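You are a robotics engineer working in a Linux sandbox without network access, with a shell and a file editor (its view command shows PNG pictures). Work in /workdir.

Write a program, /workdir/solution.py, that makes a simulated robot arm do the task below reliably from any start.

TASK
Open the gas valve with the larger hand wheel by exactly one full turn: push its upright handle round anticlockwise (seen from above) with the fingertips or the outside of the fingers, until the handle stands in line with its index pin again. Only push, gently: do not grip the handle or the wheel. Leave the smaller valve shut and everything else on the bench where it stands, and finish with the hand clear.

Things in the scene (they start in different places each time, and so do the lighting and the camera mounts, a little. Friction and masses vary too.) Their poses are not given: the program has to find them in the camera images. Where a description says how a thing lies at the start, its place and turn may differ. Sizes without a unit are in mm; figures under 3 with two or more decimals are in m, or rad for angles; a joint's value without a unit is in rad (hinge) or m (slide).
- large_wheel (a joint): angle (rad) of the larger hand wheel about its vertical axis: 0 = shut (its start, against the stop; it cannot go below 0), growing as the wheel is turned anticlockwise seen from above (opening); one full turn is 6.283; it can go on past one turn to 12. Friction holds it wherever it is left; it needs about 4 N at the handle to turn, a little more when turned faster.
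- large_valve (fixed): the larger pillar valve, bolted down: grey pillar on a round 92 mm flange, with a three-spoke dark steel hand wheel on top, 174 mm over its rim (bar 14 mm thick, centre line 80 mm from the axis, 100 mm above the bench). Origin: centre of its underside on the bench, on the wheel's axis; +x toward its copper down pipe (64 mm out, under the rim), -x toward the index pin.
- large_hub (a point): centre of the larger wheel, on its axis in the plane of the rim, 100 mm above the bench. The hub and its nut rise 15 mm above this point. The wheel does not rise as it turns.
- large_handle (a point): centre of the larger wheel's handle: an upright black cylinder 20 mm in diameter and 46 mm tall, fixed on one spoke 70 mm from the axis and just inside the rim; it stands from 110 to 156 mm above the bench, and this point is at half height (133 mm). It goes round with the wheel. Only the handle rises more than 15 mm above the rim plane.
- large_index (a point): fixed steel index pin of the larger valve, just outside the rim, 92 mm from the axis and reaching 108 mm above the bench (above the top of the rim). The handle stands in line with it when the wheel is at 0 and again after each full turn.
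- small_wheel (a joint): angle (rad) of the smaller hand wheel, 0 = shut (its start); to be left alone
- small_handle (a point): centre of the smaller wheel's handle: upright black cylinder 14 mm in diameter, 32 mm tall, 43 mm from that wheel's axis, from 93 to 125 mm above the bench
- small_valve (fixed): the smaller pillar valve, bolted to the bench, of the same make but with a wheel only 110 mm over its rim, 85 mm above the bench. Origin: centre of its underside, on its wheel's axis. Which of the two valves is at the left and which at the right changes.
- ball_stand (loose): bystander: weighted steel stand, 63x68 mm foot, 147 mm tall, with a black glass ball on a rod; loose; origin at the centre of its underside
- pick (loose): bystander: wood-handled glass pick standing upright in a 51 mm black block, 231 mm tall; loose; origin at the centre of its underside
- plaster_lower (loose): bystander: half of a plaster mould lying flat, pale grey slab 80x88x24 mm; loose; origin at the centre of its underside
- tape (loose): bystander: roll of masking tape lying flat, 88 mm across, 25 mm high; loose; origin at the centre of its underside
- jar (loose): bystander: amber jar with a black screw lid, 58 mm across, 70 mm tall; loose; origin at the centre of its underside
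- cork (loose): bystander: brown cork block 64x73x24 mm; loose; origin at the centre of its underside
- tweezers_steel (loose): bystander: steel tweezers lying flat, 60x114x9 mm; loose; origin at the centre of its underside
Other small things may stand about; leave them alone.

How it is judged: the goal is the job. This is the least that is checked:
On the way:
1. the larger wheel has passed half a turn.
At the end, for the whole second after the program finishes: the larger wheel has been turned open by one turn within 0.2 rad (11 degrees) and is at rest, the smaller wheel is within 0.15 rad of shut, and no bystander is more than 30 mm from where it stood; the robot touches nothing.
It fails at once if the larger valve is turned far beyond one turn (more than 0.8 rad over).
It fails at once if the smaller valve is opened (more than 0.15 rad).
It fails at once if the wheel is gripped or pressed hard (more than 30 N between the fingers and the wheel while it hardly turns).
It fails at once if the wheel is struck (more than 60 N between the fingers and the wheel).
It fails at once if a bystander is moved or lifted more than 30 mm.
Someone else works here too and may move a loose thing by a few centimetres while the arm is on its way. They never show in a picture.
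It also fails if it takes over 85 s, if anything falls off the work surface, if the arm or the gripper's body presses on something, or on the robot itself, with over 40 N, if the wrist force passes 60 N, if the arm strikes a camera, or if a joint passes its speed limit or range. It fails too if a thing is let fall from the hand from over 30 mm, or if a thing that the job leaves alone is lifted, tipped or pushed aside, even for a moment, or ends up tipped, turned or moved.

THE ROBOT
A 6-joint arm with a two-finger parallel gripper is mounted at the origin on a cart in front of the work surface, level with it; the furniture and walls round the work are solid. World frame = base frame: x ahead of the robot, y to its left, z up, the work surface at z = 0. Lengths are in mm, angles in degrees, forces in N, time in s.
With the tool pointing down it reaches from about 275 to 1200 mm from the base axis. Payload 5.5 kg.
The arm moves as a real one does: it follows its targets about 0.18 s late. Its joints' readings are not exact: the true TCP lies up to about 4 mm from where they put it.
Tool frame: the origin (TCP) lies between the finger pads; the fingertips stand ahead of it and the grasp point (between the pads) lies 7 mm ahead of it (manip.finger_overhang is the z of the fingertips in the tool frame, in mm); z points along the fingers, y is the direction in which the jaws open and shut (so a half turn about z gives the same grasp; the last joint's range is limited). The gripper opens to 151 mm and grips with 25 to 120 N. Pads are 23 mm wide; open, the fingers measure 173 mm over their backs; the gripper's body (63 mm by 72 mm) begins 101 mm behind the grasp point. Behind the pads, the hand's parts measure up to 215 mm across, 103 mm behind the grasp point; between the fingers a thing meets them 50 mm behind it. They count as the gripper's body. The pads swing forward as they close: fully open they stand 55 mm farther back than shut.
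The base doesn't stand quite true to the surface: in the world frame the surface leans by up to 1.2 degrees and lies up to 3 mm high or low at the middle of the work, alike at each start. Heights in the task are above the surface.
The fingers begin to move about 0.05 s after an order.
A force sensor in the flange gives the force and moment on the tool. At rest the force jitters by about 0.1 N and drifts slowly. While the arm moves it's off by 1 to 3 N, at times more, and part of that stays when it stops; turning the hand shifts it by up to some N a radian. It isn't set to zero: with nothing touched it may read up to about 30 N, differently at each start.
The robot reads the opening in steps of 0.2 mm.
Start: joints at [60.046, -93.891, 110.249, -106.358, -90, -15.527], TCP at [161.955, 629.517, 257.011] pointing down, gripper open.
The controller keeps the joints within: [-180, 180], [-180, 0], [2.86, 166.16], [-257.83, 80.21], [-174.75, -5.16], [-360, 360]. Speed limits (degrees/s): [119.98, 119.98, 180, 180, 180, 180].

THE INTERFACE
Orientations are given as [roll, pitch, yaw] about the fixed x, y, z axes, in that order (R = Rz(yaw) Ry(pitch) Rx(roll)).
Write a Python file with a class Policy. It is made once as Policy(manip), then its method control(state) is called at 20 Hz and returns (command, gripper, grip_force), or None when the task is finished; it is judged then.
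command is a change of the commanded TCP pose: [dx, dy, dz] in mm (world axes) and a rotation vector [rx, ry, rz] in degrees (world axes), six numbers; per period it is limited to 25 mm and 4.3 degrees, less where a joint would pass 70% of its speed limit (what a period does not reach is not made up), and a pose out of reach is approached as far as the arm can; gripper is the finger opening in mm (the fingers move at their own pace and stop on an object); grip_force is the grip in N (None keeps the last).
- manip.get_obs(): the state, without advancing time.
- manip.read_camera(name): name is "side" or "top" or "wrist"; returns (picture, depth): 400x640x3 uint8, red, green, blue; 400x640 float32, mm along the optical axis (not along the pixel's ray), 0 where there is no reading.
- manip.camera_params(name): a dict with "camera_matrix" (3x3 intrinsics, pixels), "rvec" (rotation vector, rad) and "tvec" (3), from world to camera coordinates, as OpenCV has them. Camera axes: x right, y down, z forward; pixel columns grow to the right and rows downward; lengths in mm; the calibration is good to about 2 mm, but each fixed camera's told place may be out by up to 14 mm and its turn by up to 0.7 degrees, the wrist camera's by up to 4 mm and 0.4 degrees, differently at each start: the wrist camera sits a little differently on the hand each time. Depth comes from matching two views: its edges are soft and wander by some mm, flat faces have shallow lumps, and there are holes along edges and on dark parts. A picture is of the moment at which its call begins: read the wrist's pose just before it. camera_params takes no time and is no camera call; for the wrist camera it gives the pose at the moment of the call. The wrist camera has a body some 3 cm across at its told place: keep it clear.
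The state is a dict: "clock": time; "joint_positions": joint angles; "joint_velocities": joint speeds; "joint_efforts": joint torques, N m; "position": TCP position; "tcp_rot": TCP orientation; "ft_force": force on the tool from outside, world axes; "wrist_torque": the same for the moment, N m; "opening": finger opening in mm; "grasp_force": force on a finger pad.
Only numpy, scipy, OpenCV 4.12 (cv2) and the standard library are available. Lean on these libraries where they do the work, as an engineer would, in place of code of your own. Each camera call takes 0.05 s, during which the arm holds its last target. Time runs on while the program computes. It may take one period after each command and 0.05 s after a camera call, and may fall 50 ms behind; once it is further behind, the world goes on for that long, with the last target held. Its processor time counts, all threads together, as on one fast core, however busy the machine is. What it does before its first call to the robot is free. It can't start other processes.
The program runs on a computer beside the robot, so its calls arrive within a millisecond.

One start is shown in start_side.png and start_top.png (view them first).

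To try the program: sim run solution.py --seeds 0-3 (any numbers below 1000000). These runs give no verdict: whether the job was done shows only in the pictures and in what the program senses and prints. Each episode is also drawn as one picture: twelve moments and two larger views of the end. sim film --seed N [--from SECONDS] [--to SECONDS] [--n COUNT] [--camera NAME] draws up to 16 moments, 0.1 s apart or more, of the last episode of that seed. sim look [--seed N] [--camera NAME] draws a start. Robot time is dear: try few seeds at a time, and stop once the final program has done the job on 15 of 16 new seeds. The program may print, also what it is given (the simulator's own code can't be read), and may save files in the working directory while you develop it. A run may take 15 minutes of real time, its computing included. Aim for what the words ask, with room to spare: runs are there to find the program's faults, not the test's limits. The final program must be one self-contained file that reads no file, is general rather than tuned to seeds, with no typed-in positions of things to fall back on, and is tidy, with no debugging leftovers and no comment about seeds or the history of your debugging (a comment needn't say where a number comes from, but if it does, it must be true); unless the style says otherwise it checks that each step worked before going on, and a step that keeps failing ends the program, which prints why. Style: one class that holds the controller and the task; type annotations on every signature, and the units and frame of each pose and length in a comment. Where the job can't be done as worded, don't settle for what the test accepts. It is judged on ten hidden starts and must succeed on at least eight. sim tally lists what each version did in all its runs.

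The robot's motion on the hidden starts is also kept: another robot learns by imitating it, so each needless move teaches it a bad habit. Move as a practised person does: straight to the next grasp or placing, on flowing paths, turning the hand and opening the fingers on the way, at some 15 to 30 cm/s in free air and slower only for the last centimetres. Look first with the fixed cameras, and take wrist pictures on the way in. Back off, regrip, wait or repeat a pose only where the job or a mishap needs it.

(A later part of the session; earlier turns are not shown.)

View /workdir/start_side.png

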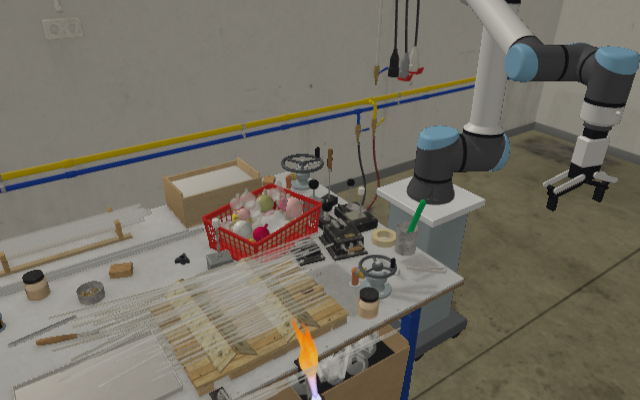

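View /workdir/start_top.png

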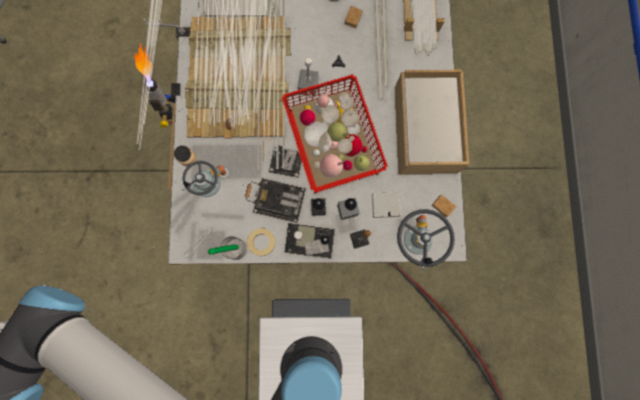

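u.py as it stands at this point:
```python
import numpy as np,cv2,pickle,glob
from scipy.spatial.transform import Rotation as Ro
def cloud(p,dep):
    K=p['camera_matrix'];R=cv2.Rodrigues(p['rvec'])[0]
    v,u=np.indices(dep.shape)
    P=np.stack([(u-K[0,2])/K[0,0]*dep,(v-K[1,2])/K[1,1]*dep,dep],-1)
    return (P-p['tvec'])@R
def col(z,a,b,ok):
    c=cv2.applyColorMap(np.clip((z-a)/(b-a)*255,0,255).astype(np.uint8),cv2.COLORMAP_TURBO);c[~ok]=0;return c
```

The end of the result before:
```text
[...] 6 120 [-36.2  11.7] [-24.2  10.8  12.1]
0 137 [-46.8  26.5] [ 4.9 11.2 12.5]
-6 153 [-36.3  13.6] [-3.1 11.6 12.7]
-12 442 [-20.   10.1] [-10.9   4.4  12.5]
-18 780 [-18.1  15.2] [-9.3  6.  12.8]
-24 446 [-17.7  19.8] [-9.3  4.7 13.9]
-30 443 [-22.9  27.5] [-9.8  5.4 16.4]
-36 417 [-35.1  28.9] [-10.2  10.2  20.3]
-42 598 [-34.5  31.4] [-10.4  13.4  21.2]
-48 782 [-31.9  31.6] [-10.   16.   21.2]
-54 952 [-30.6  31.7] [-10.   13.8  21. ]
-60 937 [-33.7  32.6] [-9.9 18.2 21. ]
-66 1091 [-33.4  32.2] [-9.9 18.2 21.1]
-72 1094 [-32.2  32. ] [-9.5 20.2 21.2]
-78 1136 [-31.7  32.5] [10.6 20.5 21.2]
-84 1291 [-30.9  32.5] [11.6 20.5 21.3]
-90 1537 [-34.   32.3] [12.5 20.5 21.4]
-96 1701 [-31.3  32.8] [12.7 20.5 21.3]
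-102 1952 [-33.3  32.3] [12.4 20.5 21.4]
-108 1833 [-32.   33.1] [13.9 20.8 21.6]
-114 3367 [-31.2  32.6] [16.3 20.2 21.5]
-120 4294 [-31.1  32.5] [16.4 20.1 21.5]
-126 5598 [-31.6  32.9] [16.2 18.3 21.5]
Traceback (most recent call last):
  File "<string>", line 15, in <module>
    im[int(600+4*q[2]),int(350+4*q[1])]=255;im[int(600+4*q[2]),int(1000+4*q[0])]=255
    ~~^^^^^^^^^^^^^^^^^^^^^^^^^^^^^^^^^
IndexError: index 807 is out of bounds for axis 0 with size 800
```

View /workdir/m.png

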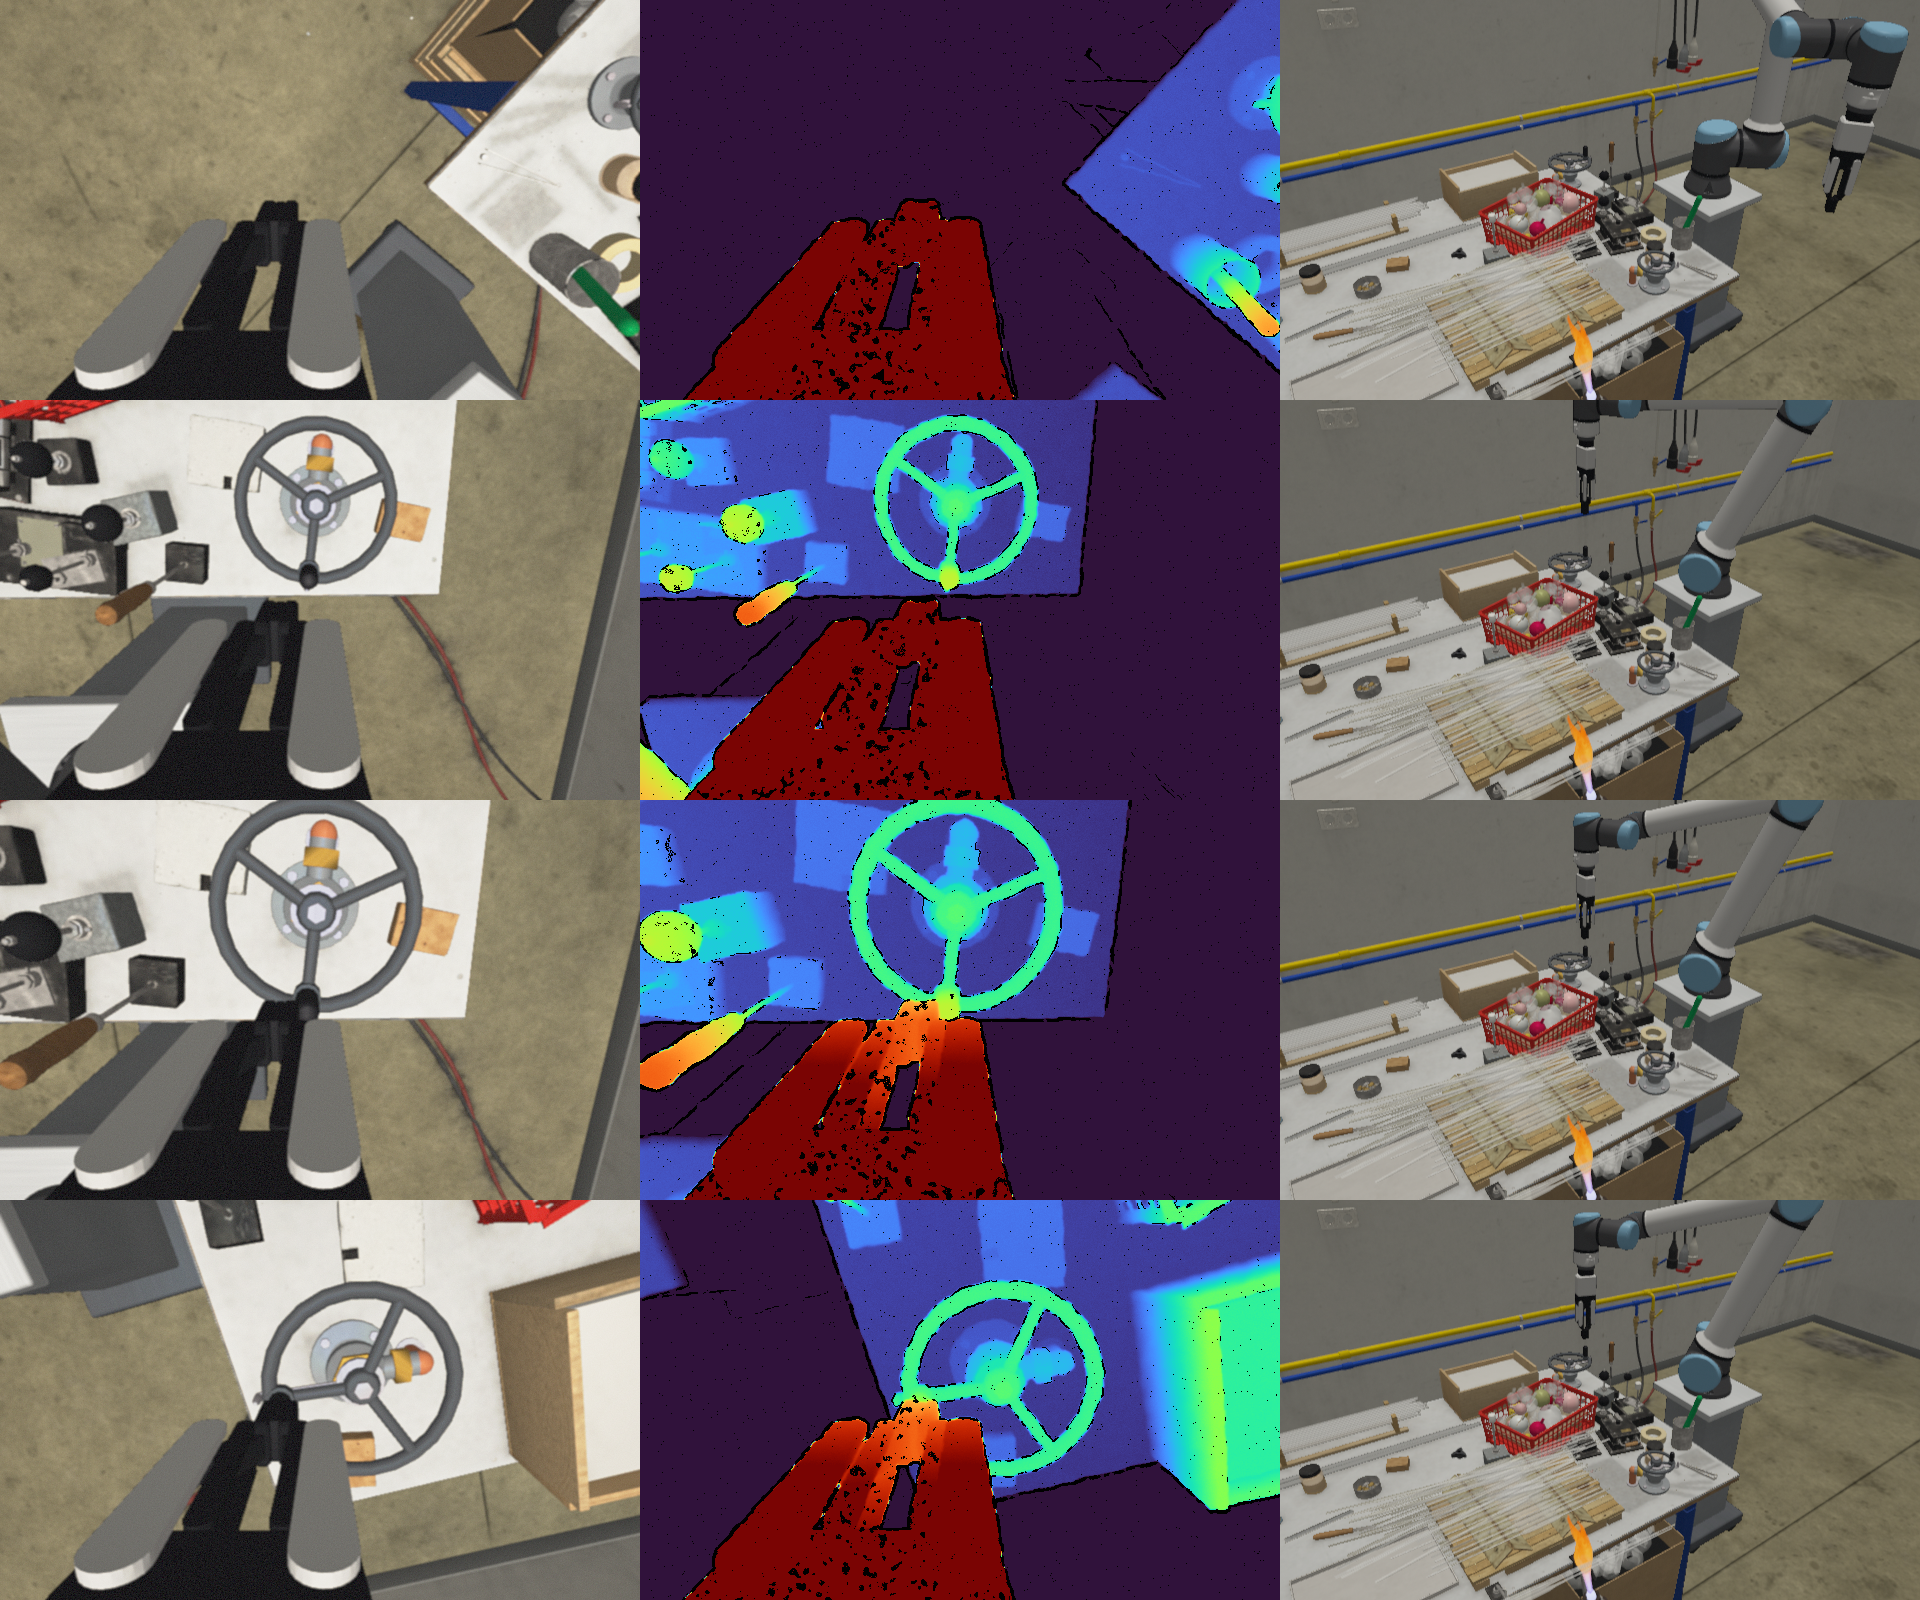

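```bash
cd /workdir; rm pics/look_*; for s in $(seq 10 39); do sim look --seed $s --camera top; done > l.txt; python -c "
import cv2,numpy as np
fs=[l.split()[1] for l in open('l.txt') if l.startswith('picture')]
im=[cv2.resize(cv2.imread(f)[140:285,150:490],None,fx=1.6,fy=1.6) for f in fs]
for i,m in enumerate(im): cv2.putText(m,str(10+i),(3,20),0,.7,(0,255,255),2)
cv2.imwrite('m.png',np.vstack([np.hstack(im[i:i+3]) for i in range(0,30,3)]))"
python -c "
from u import *
for f in sorted(glob.glob('d/p0*')):
    d=pickle.load(open(f,'rb'));p,im,dep=d['top'];P=cloud(p,dep)[dep>0]
    P=P[(P[:,0]>230)&(P[:,0]<800)&(abs(P[:,1])<500)]
    print([P[k][P[k,2].argmax()].round() for k in (P[:,1]>150,P[:,1]<-50)])
"
```

View /workdir/m.png

```text
[array([230., 417., 694.]), array([ 381., -162.,  237.])]
[array([256., 433., 685.]), array([ 367., -164.,  242.])]
[array([243., 455., 677.]), array([ 462., -197.,  224.])]
[array([231., 422., 691.]), array([ 373., -173.,  238.])]
[array([251., 440., 670.]), array([ 355., -142.,  220.])]
[array([231., 430., 673.]), array([ 376., -153.,  225.])]
```

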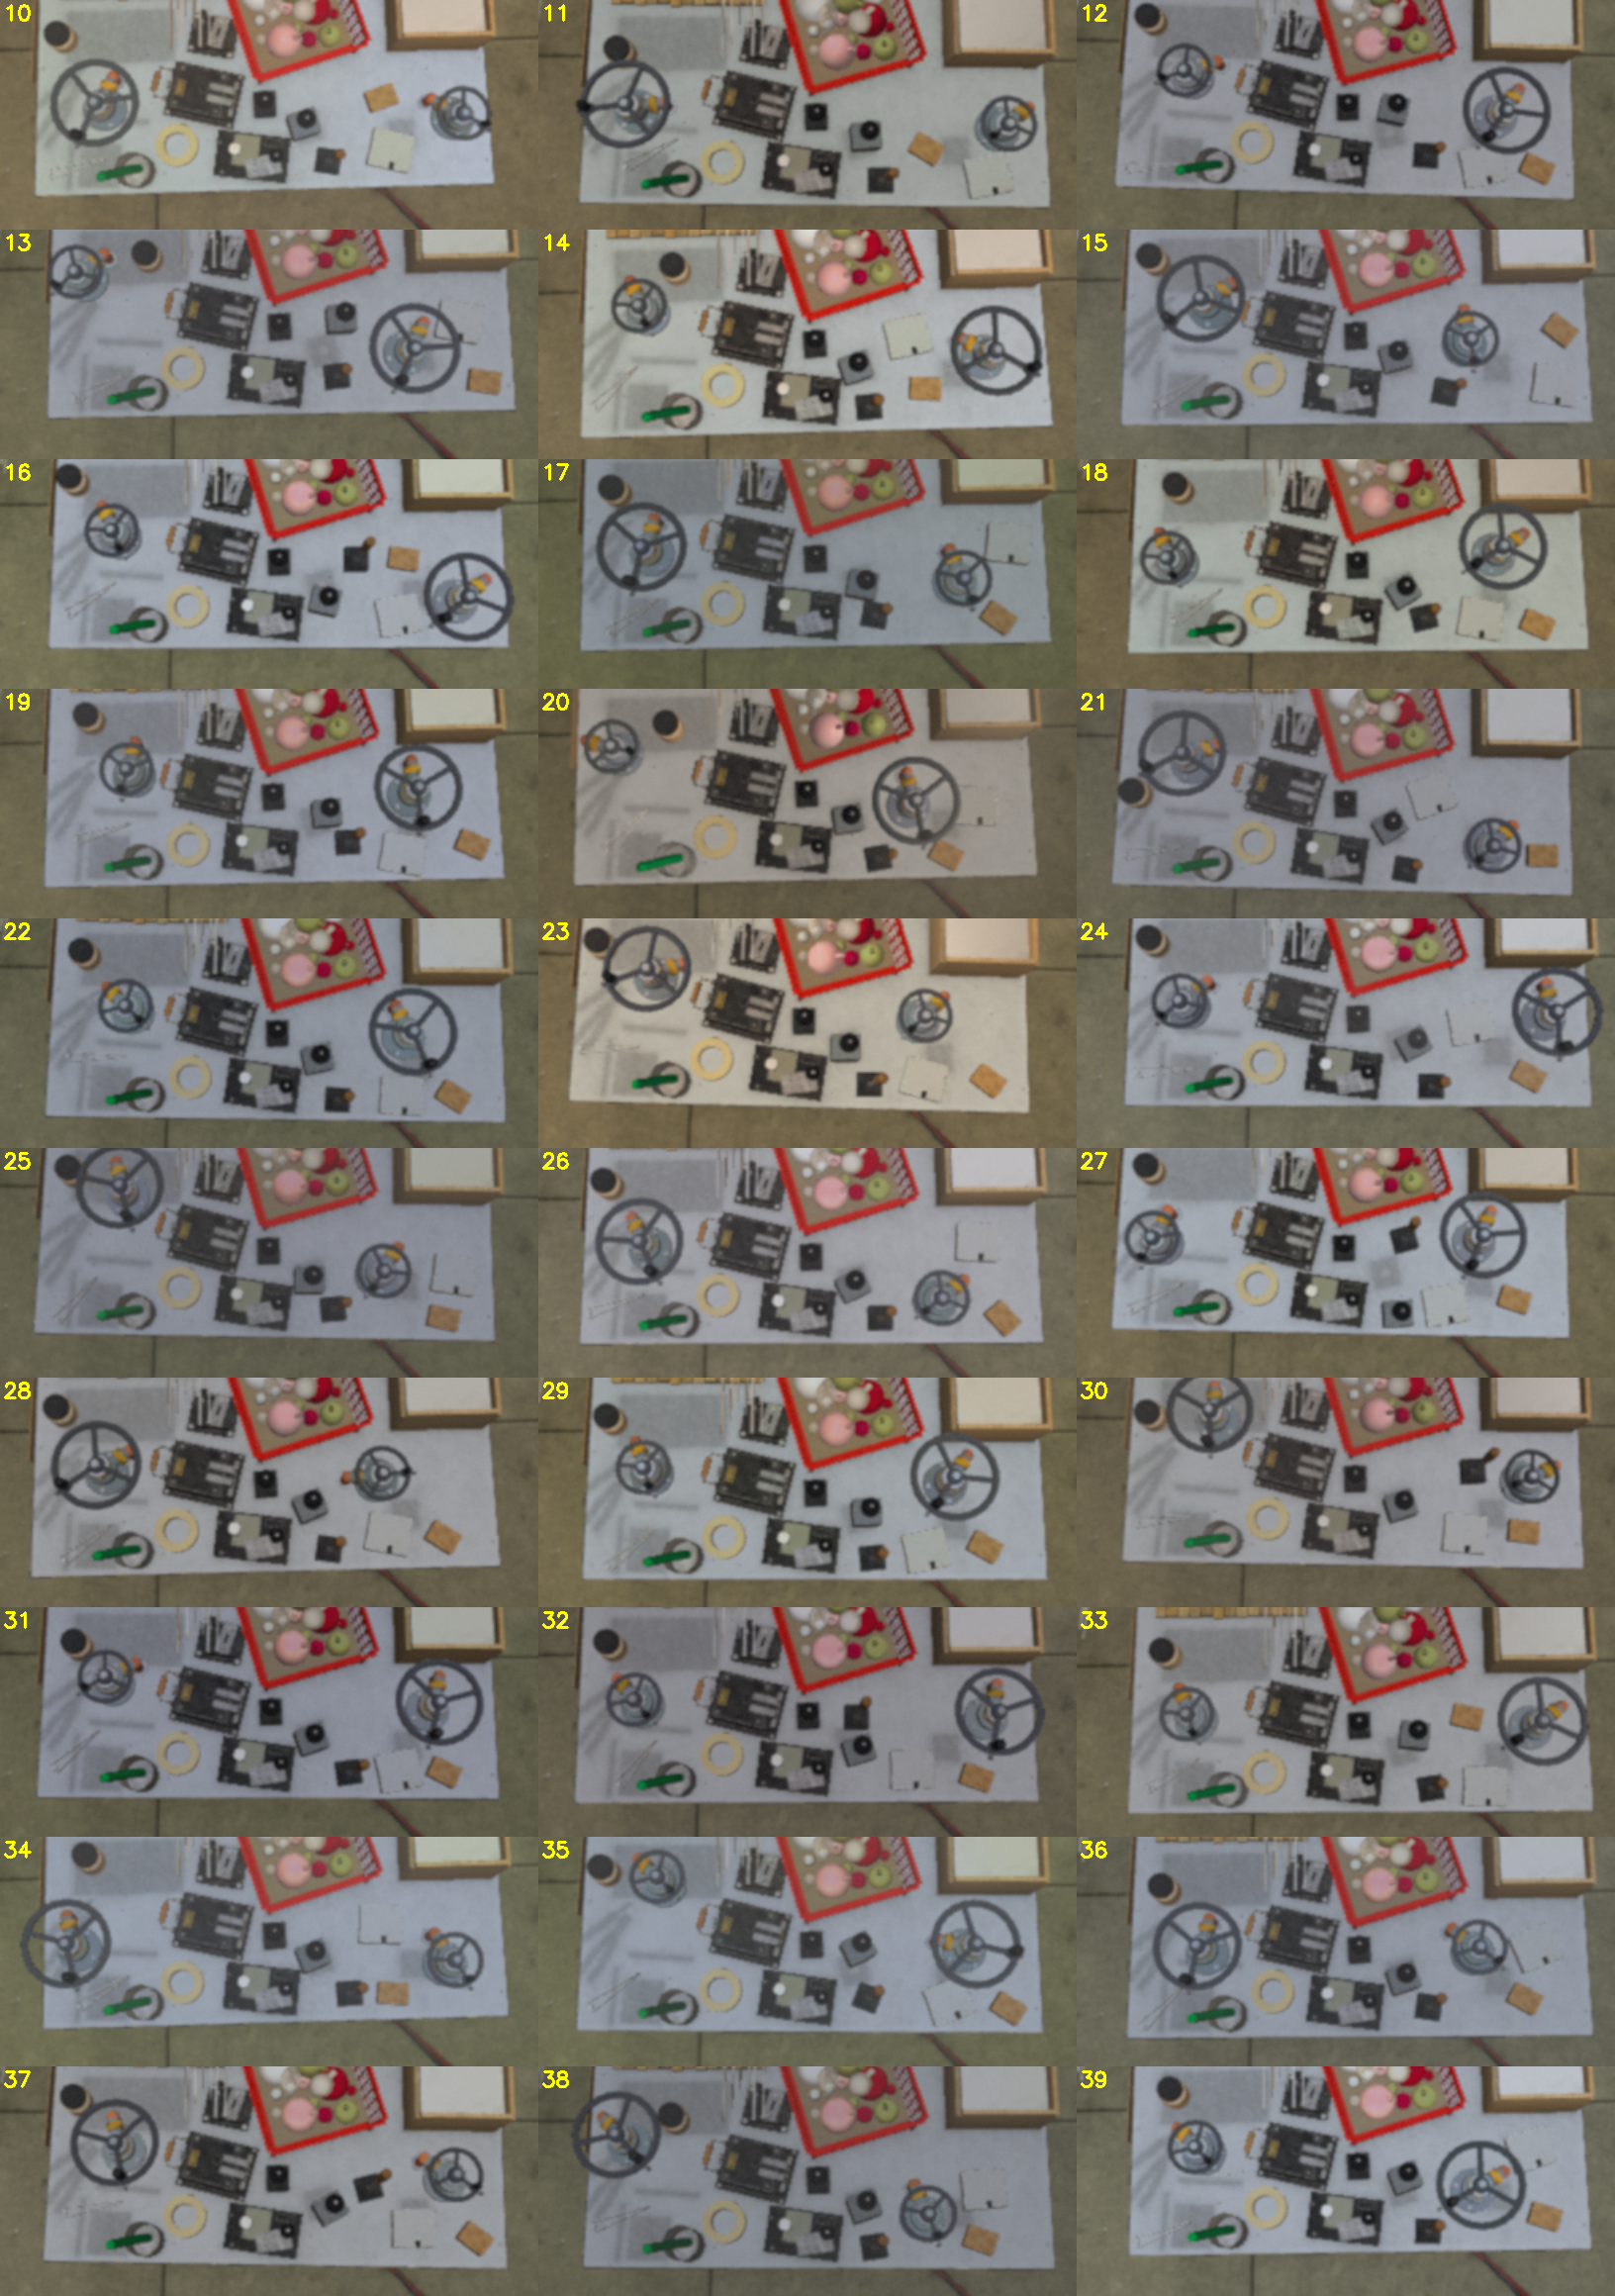

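```bash
cd /workdir; cat > solution.py <<'E'
"""Open the larger gas valve by one turn, pushing its handle round with the shut fingertips.

Lengths are in mm, angles in rad, times in s and forces in N. Positions are in the world frame
unless a comment says otherwise. A pose is [x, y, z, yaw] of the TCP with the tool pointing down.
A bearing is an angle about the wheel's axis, anticlockwise from world +x.
"""
from typing import Any, Callable, Generator, Optional

import cv2
import numpy as np
from scipy.optimize import brentq, least_squares
from scipy.spatial.transform import Rotation

Command = tuple[list[float], float, float]  # TCP step (mm, degrees; world), opening (mm), grip (N)
Move = Callable[[float], np.ndarray]  # plan time -> this move's share of the pose

PERIOD = 0.05
TURN = 2 * np.pi

# The larger wheel, mm. Heights are above the hub unless said otherwise.
HUB_HEIGHT = 100.0  # above the bench
RIM_RADIUS, RIM_BAR_RADIUS = 80.0, 7.0
HANDLE_ORBIT, HANDLE_RADIUS, HANDLE_TOP = 70.0, 10.0, 56.0
TALLEST_BYSTANDER = 231.0  # above the bench

# The shut hand as stacked boxes, mm: half size along tool x and y, bottom and top above the tips.
HAND = np.array([[11.5, 11.0, 0.0, 37.0], [21.5, 33.0, 37.0, 119.0], [36.0, 36.0, 119.0, 400.0]])

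# The push, mm.
PUSH_RADIUS = 74.0  # of the fingertips' circle, which keeps them squarely behind the handle
PUSH_HEIGHT = 34.0  # fingertips above the hub: over rim and nut, with only the pads at the handle
ENTRY_GAP = 12.0  # between fingers and handle while coming down
EXIT_GAP, EXIT_RISE = 8.0, 110.0
TRAVEL_MARGIN = 45.0  # fingertips above the tallest thing while crossing the bench
BASE_KEEP_OUT = 370.0  # the crossing bends to stay this far from the base axis
AMPLE_CLEARANCE, LEAST_CLEARANCE = 40.0, 2.0  # between hand and bystanders

TRAVEL_SPEED = 280.0  # mm/s
YAW_SPEED = np.radians(65.0)  # rad/s
WHEEL_SPEED = np.radians(65.0)  # rad/s
FORCE_LIMIT = 20.0  # N, well above the 4 N that the wheel needs
ANGLE_TOLERANCE = 0.08  # rad, between handle and index pin at the end
ATTEMPTS = 3


class Policy:
    """Controller and task. The target pose is a sum of overlapping smooth moves, so that one
    motion flows into the next and a camera's correction is blended in without stopping."""

    def __init__(self, manip: Any) -> None:
        self.manip = manip
        self.state: dict[str, Any] = {}
        self.time = 0.0  # plan time
        self.origin = np.zeros(4)  # pose to which the moves are added
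        self.sent = np.zeros(4)  # pose commanded so far
        self.moves: list[Move] = []
        self.force_zero = np.zeros(3)  # wrist force with nothing touched, world axes
        self.hub = np.zeros(3)  # centre of the larger wheel
        self.index = 0.0  # bearing of the index pin, i.e. of the handle when shut
        self.turned = 0.0  # how far the wheel was last seen to be open
        self.obstacles = np.zeros((0, 3))  # points on bystanders, from the hub, world axes
        self.steps = self.task()

    def control(self, state: dict[str, Any]) -> Optional[Command]:
        """Advance the task by one period."""
        if self.state:
            self.time += min(state["clock"] - self.state["clock"], 2 * PERIOD)
        self.state = state
        try:
            return next(self.steps, None)
        except RuntimeError as reason:
            print(f"Stopped: {reason}")
            return None

    # ---- the task

    def task(self) -> Generator[Command, None, None]:
        """Find the wheel, push it round, and push again only if it is seen to be off."""
        self.halt()
        self.sent = self.origin.copy()
        tallest = self.survey()
        yield from self.cross_bench(tallest + TRAVEL_MARGIN)
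        yield from self.look_at_wheel(0.0)
        self.index, self.turned = self.index + self.turned, 0.0
        for _ in range(ATTEMPTS):
            reached = yield from self.push_round()
            yield from self.look_at_wheel((self.turned + reached) / 2)
            if abs(self.turned - TURN) < ANGLE_TOLERANCE:
                yield from self.follow(0.4)
                print(f"Done: the wheel is open by {np.degrees(self.turned):.1f} degrees.")
                return
            print(f"The wheel stands at {np.degrees(self.turned):.1f} degrees.")
        raise RuntimeError(f"the handle is not at its index pin after {ATTEMPTS} pushes")

    def cross_bench(self, tip_height: float) -> Generator[Command, None, None]:
        """Travel to above the entry point with the fingertips at tip_height (world z), shutting
        and turning the hand on the way. Returns a moment before arriving."""
        yaw = self.choose_yaw(self.index, 1)
        entry = self.on_circle(self.finger_bearing(self.index, yaw, 1, ENTRY_GAP))
        start, line = self.origin[:2], entry - self.origin[:2]
        share = np.linspace(0.05, 0.95, 19)
        outward = (start + entry) / np.linalg.norm(start + entry)
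        straight = start + share[:, None] * line
        shortfall = BASE_KEEP_OUT - np.linalg.norm(straight, axis=1)
        bow = outward * np.clip(shortfall.max(), 0.0, None)
        spin = yaw - self.origin[3]
        ramp = 0.7
        duration = ramp + max(np.linalg.norm(line) / TRAVEL_SPEED, abs(spin) / YAW_SPEED, ramp)
        progress = self.ease(duration, ramp)

        def travel(time: float) -> np.ndarray:
            done = progress(time)
            return np.r_[done * line + 4 * done * (1 - done) * bow, 0.0, done * spin]

        self.moves.append(travel)
        rise = tip_height + self.manip.finger_overhang - self.origin[2]
        self.add_shift(np.array([0.0, 0.0, rise, 0.0]), 1.1)
        yield from self.follow(duration - 0.25)

    def push_round(self) -> Generator[Command, None, float]:
        """Come down behind the handle, push it to the index pin and start rising again.
        Returns the wheel angle that the fingers got to."""
        sense = 1 if self.turned < TURN else -1
        handle = self.index + self.turned
        yaw = self.choose_yaw(handle, sense, keep=True)
        if self.clearance(yaw) < LEAST_CLEARANCE:
            raise RuntimeError("something stands too near the wheel for the hand to pass")
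        first = self.finger_bearing(handle, yaw, sense, ENTRY_GAP)
        last = self.finger_bearing(self.index + TURN, yaw, sense, 0.0)

        height = self.hub[2] + PUSH_HEIGHT + self.manip.finger_overhang
        shift = np.r_[self.on_circle(first), height, yaw] - self.target(np.inf)
        lining_up = max(0.7, 2 * abs(shift[3]) / YAW_SPEED, np.hypot(*shift[:2]) / 100.0)
        self.add_shift(shift * [1, 1, 0, 1], lining_up)
        yield from self.follow(lining_up - 0.7)
        self.force_zero = self.state["ft_force"].copy()
        self.add_shift(shift * [0, 0, 1, 0], 1.4)
        free = yield from self.follow(1.15, guarded=True)
        if free:
            free = yield from self.sweep(first, last, yaw, sense)

        if free:
            reached, back = TURN, self.on_circle(last - sense * EXIT_GAP / PUSH_RADIUS)
        else:
            bearing = self.tcp_bearing((first + last) / 2)
            reached = self.wheel_angle_at(bearing, yaw, sense)
            back = self.on_circle(bearing - sense * EXIT_GAP / PUSH_RADIUS)
            self.halt()
        self.add_shift(np.r_[back - self.target(np.inf)[:2], 0.0, 0.0], 0.5)
        self.add_shift(np.array([0.0, 0.0, height + EXIT_RISE - self.target(np.inf)[2], 0.0]), 1.1)
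        yield from self.follow(0.9)
        return reached

    def sweep(self, first: float, last: float, yaw: float,
              sense: int) -> Generator[Command, None, bool]:
        """Move the fingers round the circle between two bearings. While they slow down, a wrist
        picture checks that the wheel came along and trims the end. False if anything is amiss."""
        ramp = 1.0
        duration = ramp + max(abs(last - first) / WHEEL_SPEED, ramp)
        progress = self.ease(duration, ramp)
        self.moves.append(lambda time: np.r_[
            self.on_circle(first + (last - first) * progress(time)) - self.on_circle(first), 0, 0])
        if not (yield from self.follow(duration - 0.85, guarded=True)):
            return False
        if abs(last - first) > WHEEL_SPEED * ramp:
            expected = self.wheel_angle_at(self.tcp_bearing(last), yaw, sense)
            seen = self.spoke_bearing(self.wrist_cloud(), self.hub, self.index + expected)
            if seen is None or abs(seen - self.index - expected) > 0.2:
                print("The wheel is not seen to follow the fingers.")
                return False
            self.turned = seen - self.index
            trim = self.on_circle(last + expected - self.turned) - self.on_circle(last)
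            self.add_shift(np.r_[trim, 0.0, 0.0], 0.7)
        return (yield from self.follow(0.95, guarded=True))

    # ---- motion

    def ease(self, duration: float, ramp: float) -> Callable[[float], float]:
        """Progress from 0 to 1 over plan time, starting now, with cosine speed ramps at the ends."""
        start = self.time

        def ramped(time: float) -> float:
            within = min(max(time, 0.0), ramp)
            return (within - ramp / np.pi * np.sin(np.pi * within / ramp)) / 2 + max(time - ramp, 0)

        def progress(time: float) -> float:
            time = min(time - start, duration)
            return (ramped(time) - ramped(time - duration + ramp)) / (duration - ramp)

        return progress

    def add_shift(self, shift: np.ndarray, duration: float) -> None:
        """Blend a change of pose (world axes) into the motion, starting now."""
        progress = self.ease(duration, duration / 2)
        self.moves.append(lambda time: shift * progress(time))

    def halt(self) -> None:
        """Drop all moves and aim for the pose the arm is in."""
        self.origin = np.r_[self.state["position"], np.radians(self.state["tcp_rot"][2])]
        self.origin[3] = self.nearest(self.origin[3], self.sent[3])
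        self.moves = []

    def target(self, time: float) -> np.ndarray:
        """The planned pose at a plan time."""
        return sum((move(time) for move in self.moves), self.origin)

    def follow(self, duration: float, guarded: bool = False) -> Generator[Command, None, bool]:
        """Send the planned motion for a while; if guarded, return False at too high a force."""
        end = self.time + duration - PERIOD / 2
        while self.time < end:
            force = np.linalg.norm(self.state["ft_force"] - self.force_zero)
            if guarded and force > FORCE_LIMIT:
                print(f"The fingers met {force:.0f} N.")
                return False
            step = self.target(self.time + PERIOD) - self.sent
            step /= max(1.0, np.linalg.norm(step[:3]) / 24.0, np.degrees(abs(step[3])) / 4.2)
            self.sent = self.sent + step
            yield [*step[:3], 0.0, 0.0, np.degrees(step[3])], 0.0, 25.0
        return True

    # ---- geometry

    @staticmethod
    def nearest(angle: float, near: float, period: float = TURN) -> float:
        """The angle plus the whole number of periods that brings it closest to near."""
        return angle + period * round((near - angle) / period)

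    @staticmethod
    def box_distance(offsets: np.ndarray, yaw: float, half_size: np.ndarray) -> np.ndarray:
        """Level distance of points (x, y from the tool axis, world axes) from a box of the hand."""
        axes = np.array([[np.cos(yaw), -np.sin(yaw)], [np.sin(yaw), np.cos(yaw)]])
        return np.linalg.norm(np.maximum(np.abs(offsets @ axes) - half_size, 0.0), axis=-1)

    def on_circle(self, bearing: float, radius: float = PUSH_RADIUS) -> np.ndarray:
        """World x, y of the point at a bearing and radius from the wheel's axis."""
        return self.hub[:2] + radius * np.array([np.cos(bearing), np.sin(bearing)])

    def tcp_bearing(self, near: float) -> float:
        """The bearing at which the TCP is now, within half a turn of near."""
        x, y = self.manip.get_obs()["position"][:2] - self.hub[:2]
        return self.nearest(np.arctan2(y, x), near)

    def pad_gap(self, fingers: float, handle: float, yaw: float) -> float:
        """The gap (mm) between the pads and the handle at these bearings."""
        offset = self.on_circle(handle, HANDLE_ORBIT) - self.on_circle(fingers)
        return float(self.box_distance(offset, yaw, HAND[0, :2])) - HANDLE_RADIUS

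    def finger_bearing(self, handle: float, yaw: float, sense: int, gap: float) -> float:
        """The bearing of fingers a gap (mm) behind the handle; sense is +1 when opening."""
        return brentq(lambda at: self.pad_gap(at, handle, yaw) - gap, handle, handle - sense)

    def wheel_angle_at(self, fingers: float, yaw: float, sense: int) -> float:
        """The wheel angle to which fingers at this bearing have pushed the handle."""
        handle = brentq(lambda at: self.pad_gap(fingers, at, yaw), fingers, fingers + sense)
        return handle - self.index

    def clearance(self, yaw: float) -> float:
        """The least distance (mm) of any bystander from the hand going round at this yaw."""
        bearings = np.linspace(0.0, TURN, 48, endpoint=False)
        circle = PUSH_RADIUS * np.c_[np.cos(bearings), np.sin(bearings)]
        offsets = self.obstacles[:, None, :2] - circle
        heights = self.obstacles[:, 2] - PUSH_HEIGHT
        least = AMPLE_CLEARANCE
        for box in HAND:
            upright = np.maximum(np.maximum(box[2] - heights, heights - box[3]), 0.0)
            near = upright < least
            level = self.box_distance(offsets[near], yaw, box[:2])
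            least = np.hypot(level, upright[near, None]).min(initial=least)
        return float(least)

    def choose_yaw(self, handle: float, sense: int, keep: bool = False) -> float:
        """A yaw that puts the wrist camera over the wheel and the hand's thin side toward tall
        bystanders, with little turning. With keep, the planned yaw stays unless it is tight."""
        planned = self.target(np.inf)[3]
        if keep and self.clearance(planned) > 12.0:
            return planned
        facing_hub = self.nearest(handle + np.pi - 0.5 * sense, 0.0)
        yaws = facing_hub + np.radians(np.arange(-70, 71, 10))
        merit = [self.clearance(yaw) - 4.0 * (yaw - facing_hub) ** 2 - 2.0 * abs(yaw - planned)
                 for yaw in yaws]
        return float(yaws[np.argmax(merit)])

    # ---- vision

    def cloud(self, camera: str) -> tuple[np.ndarray, np.ndarray]:
        """A picture as world points (rows x columns x 3) and its depth image."""
        params = self.manip.camera_params(camera)
        depth = self.manip.read_camera(camera)[1]
        matrix = params["camera_matrix"]
        rows, columns = np.indices(depth.shape, dtype=np.float32)
        local = cv2.merge([(columns - float(matrix[0, 2])) / float(matrix[0, 0]) * depth,
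                           (rows - float(matrix[1, 2])) / float(matrix[1, 1]) * depth, depth])
        to_world = cv2.Rodrigues(params["rvec"])[0].T
        return cv2.transform(local, np.c_[to_world, -to_world @ params["tvec"]]), depth

    def wrist_cloud(self) -> np.ndarray:
        """World points near the wheel from the wrist camera, without the hand or blurred edges."""
        state = self.manip.get_obs()
        points, depth = self.cloud("wrist")
        to_tool = Rotation.from_euler("xyz", state["tcp_rot"], degrees=True).as_matrix().T
        in_tool = cv2.transform(points, np.c_[to_tool, -to_tool @ state["position"]])
        hand = cv2.inRange(in_tool, (-45, -45, -180), (45, 45, self.manip.finger_overhang + 5))
        hand = cv2.dilate(hand, np.ones((11, 11), np.uint8))
        window = np.ones((3, 3), np.uint8)
        spread = cv2.dilate(depth, window) - cv2.erode(np.where(depth > 0, depth, 1e4), window)
        near = cv2.inRange(points, self.hub - [190, 190, 25], self.hub + [190, 190, 200])
        return points[(near > 0) & (hand == 0) & (depth > 0) & (spread < 12.0)].astype(float)

    def survey(self) -> float:
        """Find the wheel, its handle and the bystanders with the top camera.
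        Returns the height of the tallest thing on the bench."""
        for _ in range(ATTEMPTS):
            points, depth = self.cloud("top")
            in_reach = cv2.inRange(points, (200, -700, -50), (1000, 700, 330))
            points = points[(in_reach > 0) & (depth > 0)].astype(float)
            points[:, 2] -= self.bench_height(points)
            hub = self.find_rim(points, HUB_HEIGHT)
            handle = None if hub is None else self.handle_bearing(points, hub)
            if handle is not None:
                self.hub, self.index = hub, handle
                self.note_obstacles(points)
                return max(TALLEST_BYSTANDER, float(np.sort(points[:, 2])[-5]))
        raise RuntimeError("the top camera does not show the larger wheel and its handle")

    def look_at_wheel(self, about: float) -> Generator[Command, None, None]:
        """Measure the hub and the wheel angle (within half a turn of about) from the wrist."""
        for _ in range(ATTEMPTS):
            points = self.wrist_cloud()
            hub = self.find_rim(points, self.hub[2])
            if hub is not None:
                hub = self.fit_rim(points, hub)
                handle = self.handle_bearing(points, hub)
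                spoke = None if handle is None else self.spoke_bearing(points, hub, handle)
                if spoke is not None and abs(spoke - handle) < 0.25:
                    self.origin = self.target(np.inf) if not self.moves else self.origin
                    self.hub, self.turned = hub, self.nearest(spoke - self.index, about)
                    self.note_obstacles(points)
                    return
            yield from self.follow(0.25)
        raise RuntimeError("the wrist camera does not show the larger wheel and its handle")

    @staticmethod
    def bench_height(points: np.ndarray) -> np.ndarray:
        """The height of the bench's plane under each world point."""
        low = points[points[:, 2] < 40.0][::5]
        terms = np.c_[low[:, :2], np.ones(len(low))]
        plane = np.array([0.0, 0.0, np.percentile(low[:, 2], 30)])
        for band in (15.0, 10.0, 6.0, 4.0, 4.0):
            flat = np.abs(low[:, 2] - terms @ plane) < band
            plane = np.linalg.lstsq(terms[flat], low[flat, 2], rcond=None)[0]
        return points[:, :2] @ plane[:2] + plane[2]

    @staticmethod
    def find_rim(points: np.ndarray, height: float) -> Optional[np.ndarray]:
        """The centre of a ring of the larger rim's size among the points at about this height."""
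        cell = 4.0
        level = points[np.abs(points[:, 2] - height - 3.0) < 17.0, :2]
        if len(level) < 100:
            return None
        corner = level.min(axis=0)
        cells = np.round((level - corner) / cell).astype(int)
        plan = np.zeros(cells.max(axis=0) + 1, np.float32)
        plan[tuple(cells.T)] = 1.0
        off_rim = np.abs(cell * np.hypot(*np.mgrid[-28:29, -28:29]) - RIM_RADIUS)
        rim, beside = off_rim < 6.0, np.abs(off_rim - 23.0) < 8.0
        score = cv2.filter2D(plan, -1, rim / rim.sum() - beside / beside.sum(),
                             borderType=cv2.BORDER_CONSTANT)
        if score.max() < 0.3:
            return None
        return np.r_[corner + cell * np.array(np.unravel_index(score.argmax(), score.shape)), height]

    @staticmethod
    def fit_rim(points: np.ndarray, hub: np.ndarray) -> np.ndarray:
        """Refine the hub by fitting the rim's torus to world points."""
        def off_torus(centre: np.ndarray, samples: np.ndarray) -> np.ndarray:
            x, y, z = (samples - centre).T
            return np.hypot(np.hypot(x, y) - RIM_RADIUS, z) - RIM_BAR_RADIUS

        rim = points[off_torus(hub, points) < 12.0]
        rim = rim[::max(1, len(rim) // 600)]
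        start = np.r_[hub[:2], np.median(rim[:, 2]) - 0.8 * RIM_BAR_RADIUS]
        return least_squares(off_torus, start, args=(rim,), loss="cauchy", xtol=1e-4).x

    @staticmethod
    def handle_bearing(points: np.ndarray, hub: np.ndarray) -> Optional[float]:
        """The bearing of what rises above the wheel on the handle's orbit."""
        x, y, z = (points - hub).T
        on = (np.abs(np.hypot(x, y) - HANDLE_ORBIT) < 13.0) & (z > 20.0) & (z < HANDLE_TOP + 12.0)
        if on.sum() < 5:
            return None
        return float(np.arctan2(np.median(y[on]), np.median(x[on])))

    def spoke_bearing(self, points: np.ndarray, hub: np.ndarray, near: float) -> Optional[float]:
        """The bearing of the spoke closest to near, measured on all three spokes."""
        x, y, z = (points - hub).T
        on = (np.abs(np.hypot(x, y) - 43.0) < 13.0) & (np.abs(z - 3.0) < 9.0)
        if on.sum() < 40:
            return None
        threefold = np.exp(3j * np.arctan2(y[on], x[on])).mean()
        if abs(threefold) < 0.7:
            return None
        return self.nearest(float(np.angle(threefold)) / 3, near, TURN / 3)

    def note_obstacles(self, points: np.ndarray) -> None:
        """Remember what stands round the wheel high enough to matter to the hand."""
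        offsets = points - self.hub
        radius = np.hypot(offsets[:, 0], offsets[:, 1])
        handle = self.on_circle(self.index + self.turned, HANDLE_ORBIT)
        tall = ((radius > RIM_RADIUS + RIM_BAR_RADIUS) & (radius < 160.0)
                & (offsets[:, 2] > PUSH_HEIGHT + 2.0)
                & (np.linalg.norm(points[:, :2] - handle, axis=1) > 25.0))
        merged = np.r_[self.obstacles, offsets[tall]]
        self.obstacles = merged[np.unique(np.round(merged / 6.0), axis=0, return_index=True)[1]]
E
sed -i '/self.origin = self.target(np.inf) if not/d' solution.py
cat > mkdbg.py <<'E'
src=open('solution.py').read()
src+='''
import pickle,time as _t
_P=Policy
class Policy(_P):
    def __init__(s,m):
        super().__init__(m); s.log=[]; s.pics=[]; s.ev=[]
        class M:
            finger_overhang=m.finger_overhang
            get_obs=staticmethod(m.get_obs); camera_params=staticmethod(m.camera_params)
            def read_camera(_,n):
                p=m.camera_params(n);st=m.get_obs();r=m.read_camera(n);s.pics.append((n,p,r[0],r[1],st));return r
        s.manip=M()
    def push_round(s):
        print('look: hub',s.hub.round(1),'idx',round(np.degrees(s.index),1),'t',round(s.state['clock'],2),'nobs',len(s.obstacles))
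        return (yield from super().push_round())
    def survey(s):
        r=super().survey();print('top: hub',s.hub.round(1),'idx',round(np.degrees(s.index),1),'tall',round(r));return r
    def sweep(s,first,last,yaw,sense):
        print('yaw',round(np.degrees(yaw)),'rel',round(np.degrees(s.nearest(yaw-s.index-np.pi+.5,0))),'clear',round(s.clearance(yaw),1));t0=s.state['clock'];hub=s.hub.copy()
        r=yield from super().sweep(first,last,yaw,sense)
        s.ev.append((t0,s.state['clock'],hub,yaw,s.index,s.force_zero))
        F=[np.linalg.norm(l['ft_force']-s.force_zero) for l,_ in s.log if l['clock']>t0]
        print('F max/med',np.round([max(F),np.median(F)],1),'trim mm',(s.target(np.inf)[:2]-s.on_circle(last)).round(1));return r
    def control(s,st):
        c=super().control(st); s.log.append((st,s.sent.copy()))
        if c is None:
            print('end hub',s.hub.round(1),'gaps',[(round(a[0]['clock'],2),round(b[0]['clock']-a[0]['clock'],2)) for a,b in zip(s.log,s.log[1:]) if b[0]['clock']-a[0]['clock']>.06])
            s.manip.read_camera('wrist');s.manip.read_camera('side');s.manip.read_camera('top')
            n=f'/workdir/d/r_{_t.time_ns()}.pkl';pickle.dump((s.log,s.pics,s.ev),open(n,'wb'));print(n)
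        return c
'''
open('dbg.py','w').write(src)
E
python mkdbg.py; sim run dbg.py --seeds 0-1
```

```text
seed 0: ran (17.1 s)
  peaks (forces smoothed over 0.04 s; joint_speed as a share of its limit): {'wrist_N': 20.76, 'joint_speed': 0.31}
  printed:
    top: hub [452.1 361.9 100. ] idx 137.4 tall 231
    look: hub [439.9 363.7 107.5] idx 139.1 t 3.65 nobs 48
    yaw -131 rel -62 clear 24.3
    The fingers met 22 N.
    F max/med [20.   6.4] trim mm [0. 0.]
    The wheel stands at 134.3 degrees.
    look: hub [440.8 365.3 107.2] idx 139.1 t 8.45 nobs 83
    yaw -131 rel -62 clear 24.3
    F max/med [17.5  6.1] trim mm [-2.7 -1.8]
    Done: the wheel is open by 359.3 degrees.
    end hub [440.5 363.8 107.5] gaps [(0.0, 0.1), (3.65, 0.1), (8.45, 0.1), (13.4, 0.1), (15.25, 0.1)]
    /workdir/d/r_1799214833937844819.pkl
seed 1: ran (14.6 s)
  peaks (forces smoothed over 0.04 s; joint_speed as a share of its limit): {'wrist_N': 16.28, 'joint_speed': 0.4}
  printed:
    top: hub [ 444.3 -329.1  100. ] idx -166.4 tall 231
    look: hub [ 449.5 -337.3   99.1] idx -163.8 t 3.9 nobs 92
    yaw -5 rel 7 clear 14.6
    F max/med [16.7  6.6] trim mm [-0. -4.]
    Done: the wheel is open by 359.7 degrees.
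    end hub [ 450.3 -338.1   99.3] gaps [(0.0, 0.1), (3.9, 0.1), (10.9, 0.1), (12.75, 0.1)]
    /workdir/d/r_1799214831574550780.pkl
seed 0 drawn, picture: /workdir/pics/film_9_0.png
seed 1 drawn, picture: /workdir/pics/film_9_1.png
2 run
```

```bash
cd /workdir; cat > plot.py <<'E'
from u import *
import sys
N=int(sys.argv[1]);rows=[]
for f in sorted(glob.glob('d/r_*'))[-N:]:
    log,pics,ev=pickle.load(open(f,'rb'))
    im=np.full((300,1500,3),255,np.uint8)
    Y=lambda v:int(200-9*v)
    for v in range(-10,25,5): cv2.line(im,(0,Y(v)),(1500,Y(v)),(200,200,200) if v else (0,0,0));cv2.putText(im,str(v),(0,Y(v)),0,.4,(0,0,0))
    for t0,t1,hub,yaw,idx,F0 in ev:
        L=[l for l,_ in log if t0<=l['clock']<=t1+.5]
        P=np.array([l['position'] for l in L])-hub;F=np.array([l['ft_force'] for l in L])-F0
        b=np.unwrap(np.arctan2(P[:,1],P[:,0]));b=b-idx;b-=2*np.pi*np.floor((b[0]+1)/2/np.pi);a=b+idx+.3
        x=(np.degrees(b)+40)*3.6
        for k in range(-8,16):
            xx=int((np.degrees(yaw+k*np.pi/2-idx-.3)+40)*3.6);cv2.line(im,(xx,0),(xx,300),(180,180,180));cv2.putText(im,['+y','+x','-y','-x'][k%4],(xx,12),0,.5,(0,0,0))
        ft=-(-F[:,0]*np.sin(a)+F[:,1]*np.cos(a));fr=-(F[:,0]*np.cos(a)+F[:,1]*np.sin(a))
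        for v,c in((ft,(255,0,0)),(fr,(0,0,255)),(F[:,2],(0,160,0)),(np.hypot(P[:,0],P[:,1])-74,(0,0,0))):
            cv2.polylines(im,[np.c_[x,200-9*v].astype(np.int32)],False,c,1)
    rows.append(im)
cv2.imwrite('m.png',np.vstack(rows))
E
python plot.py 2
```

View /workdir/m.png

View /workdir/pics/film_9_1.png

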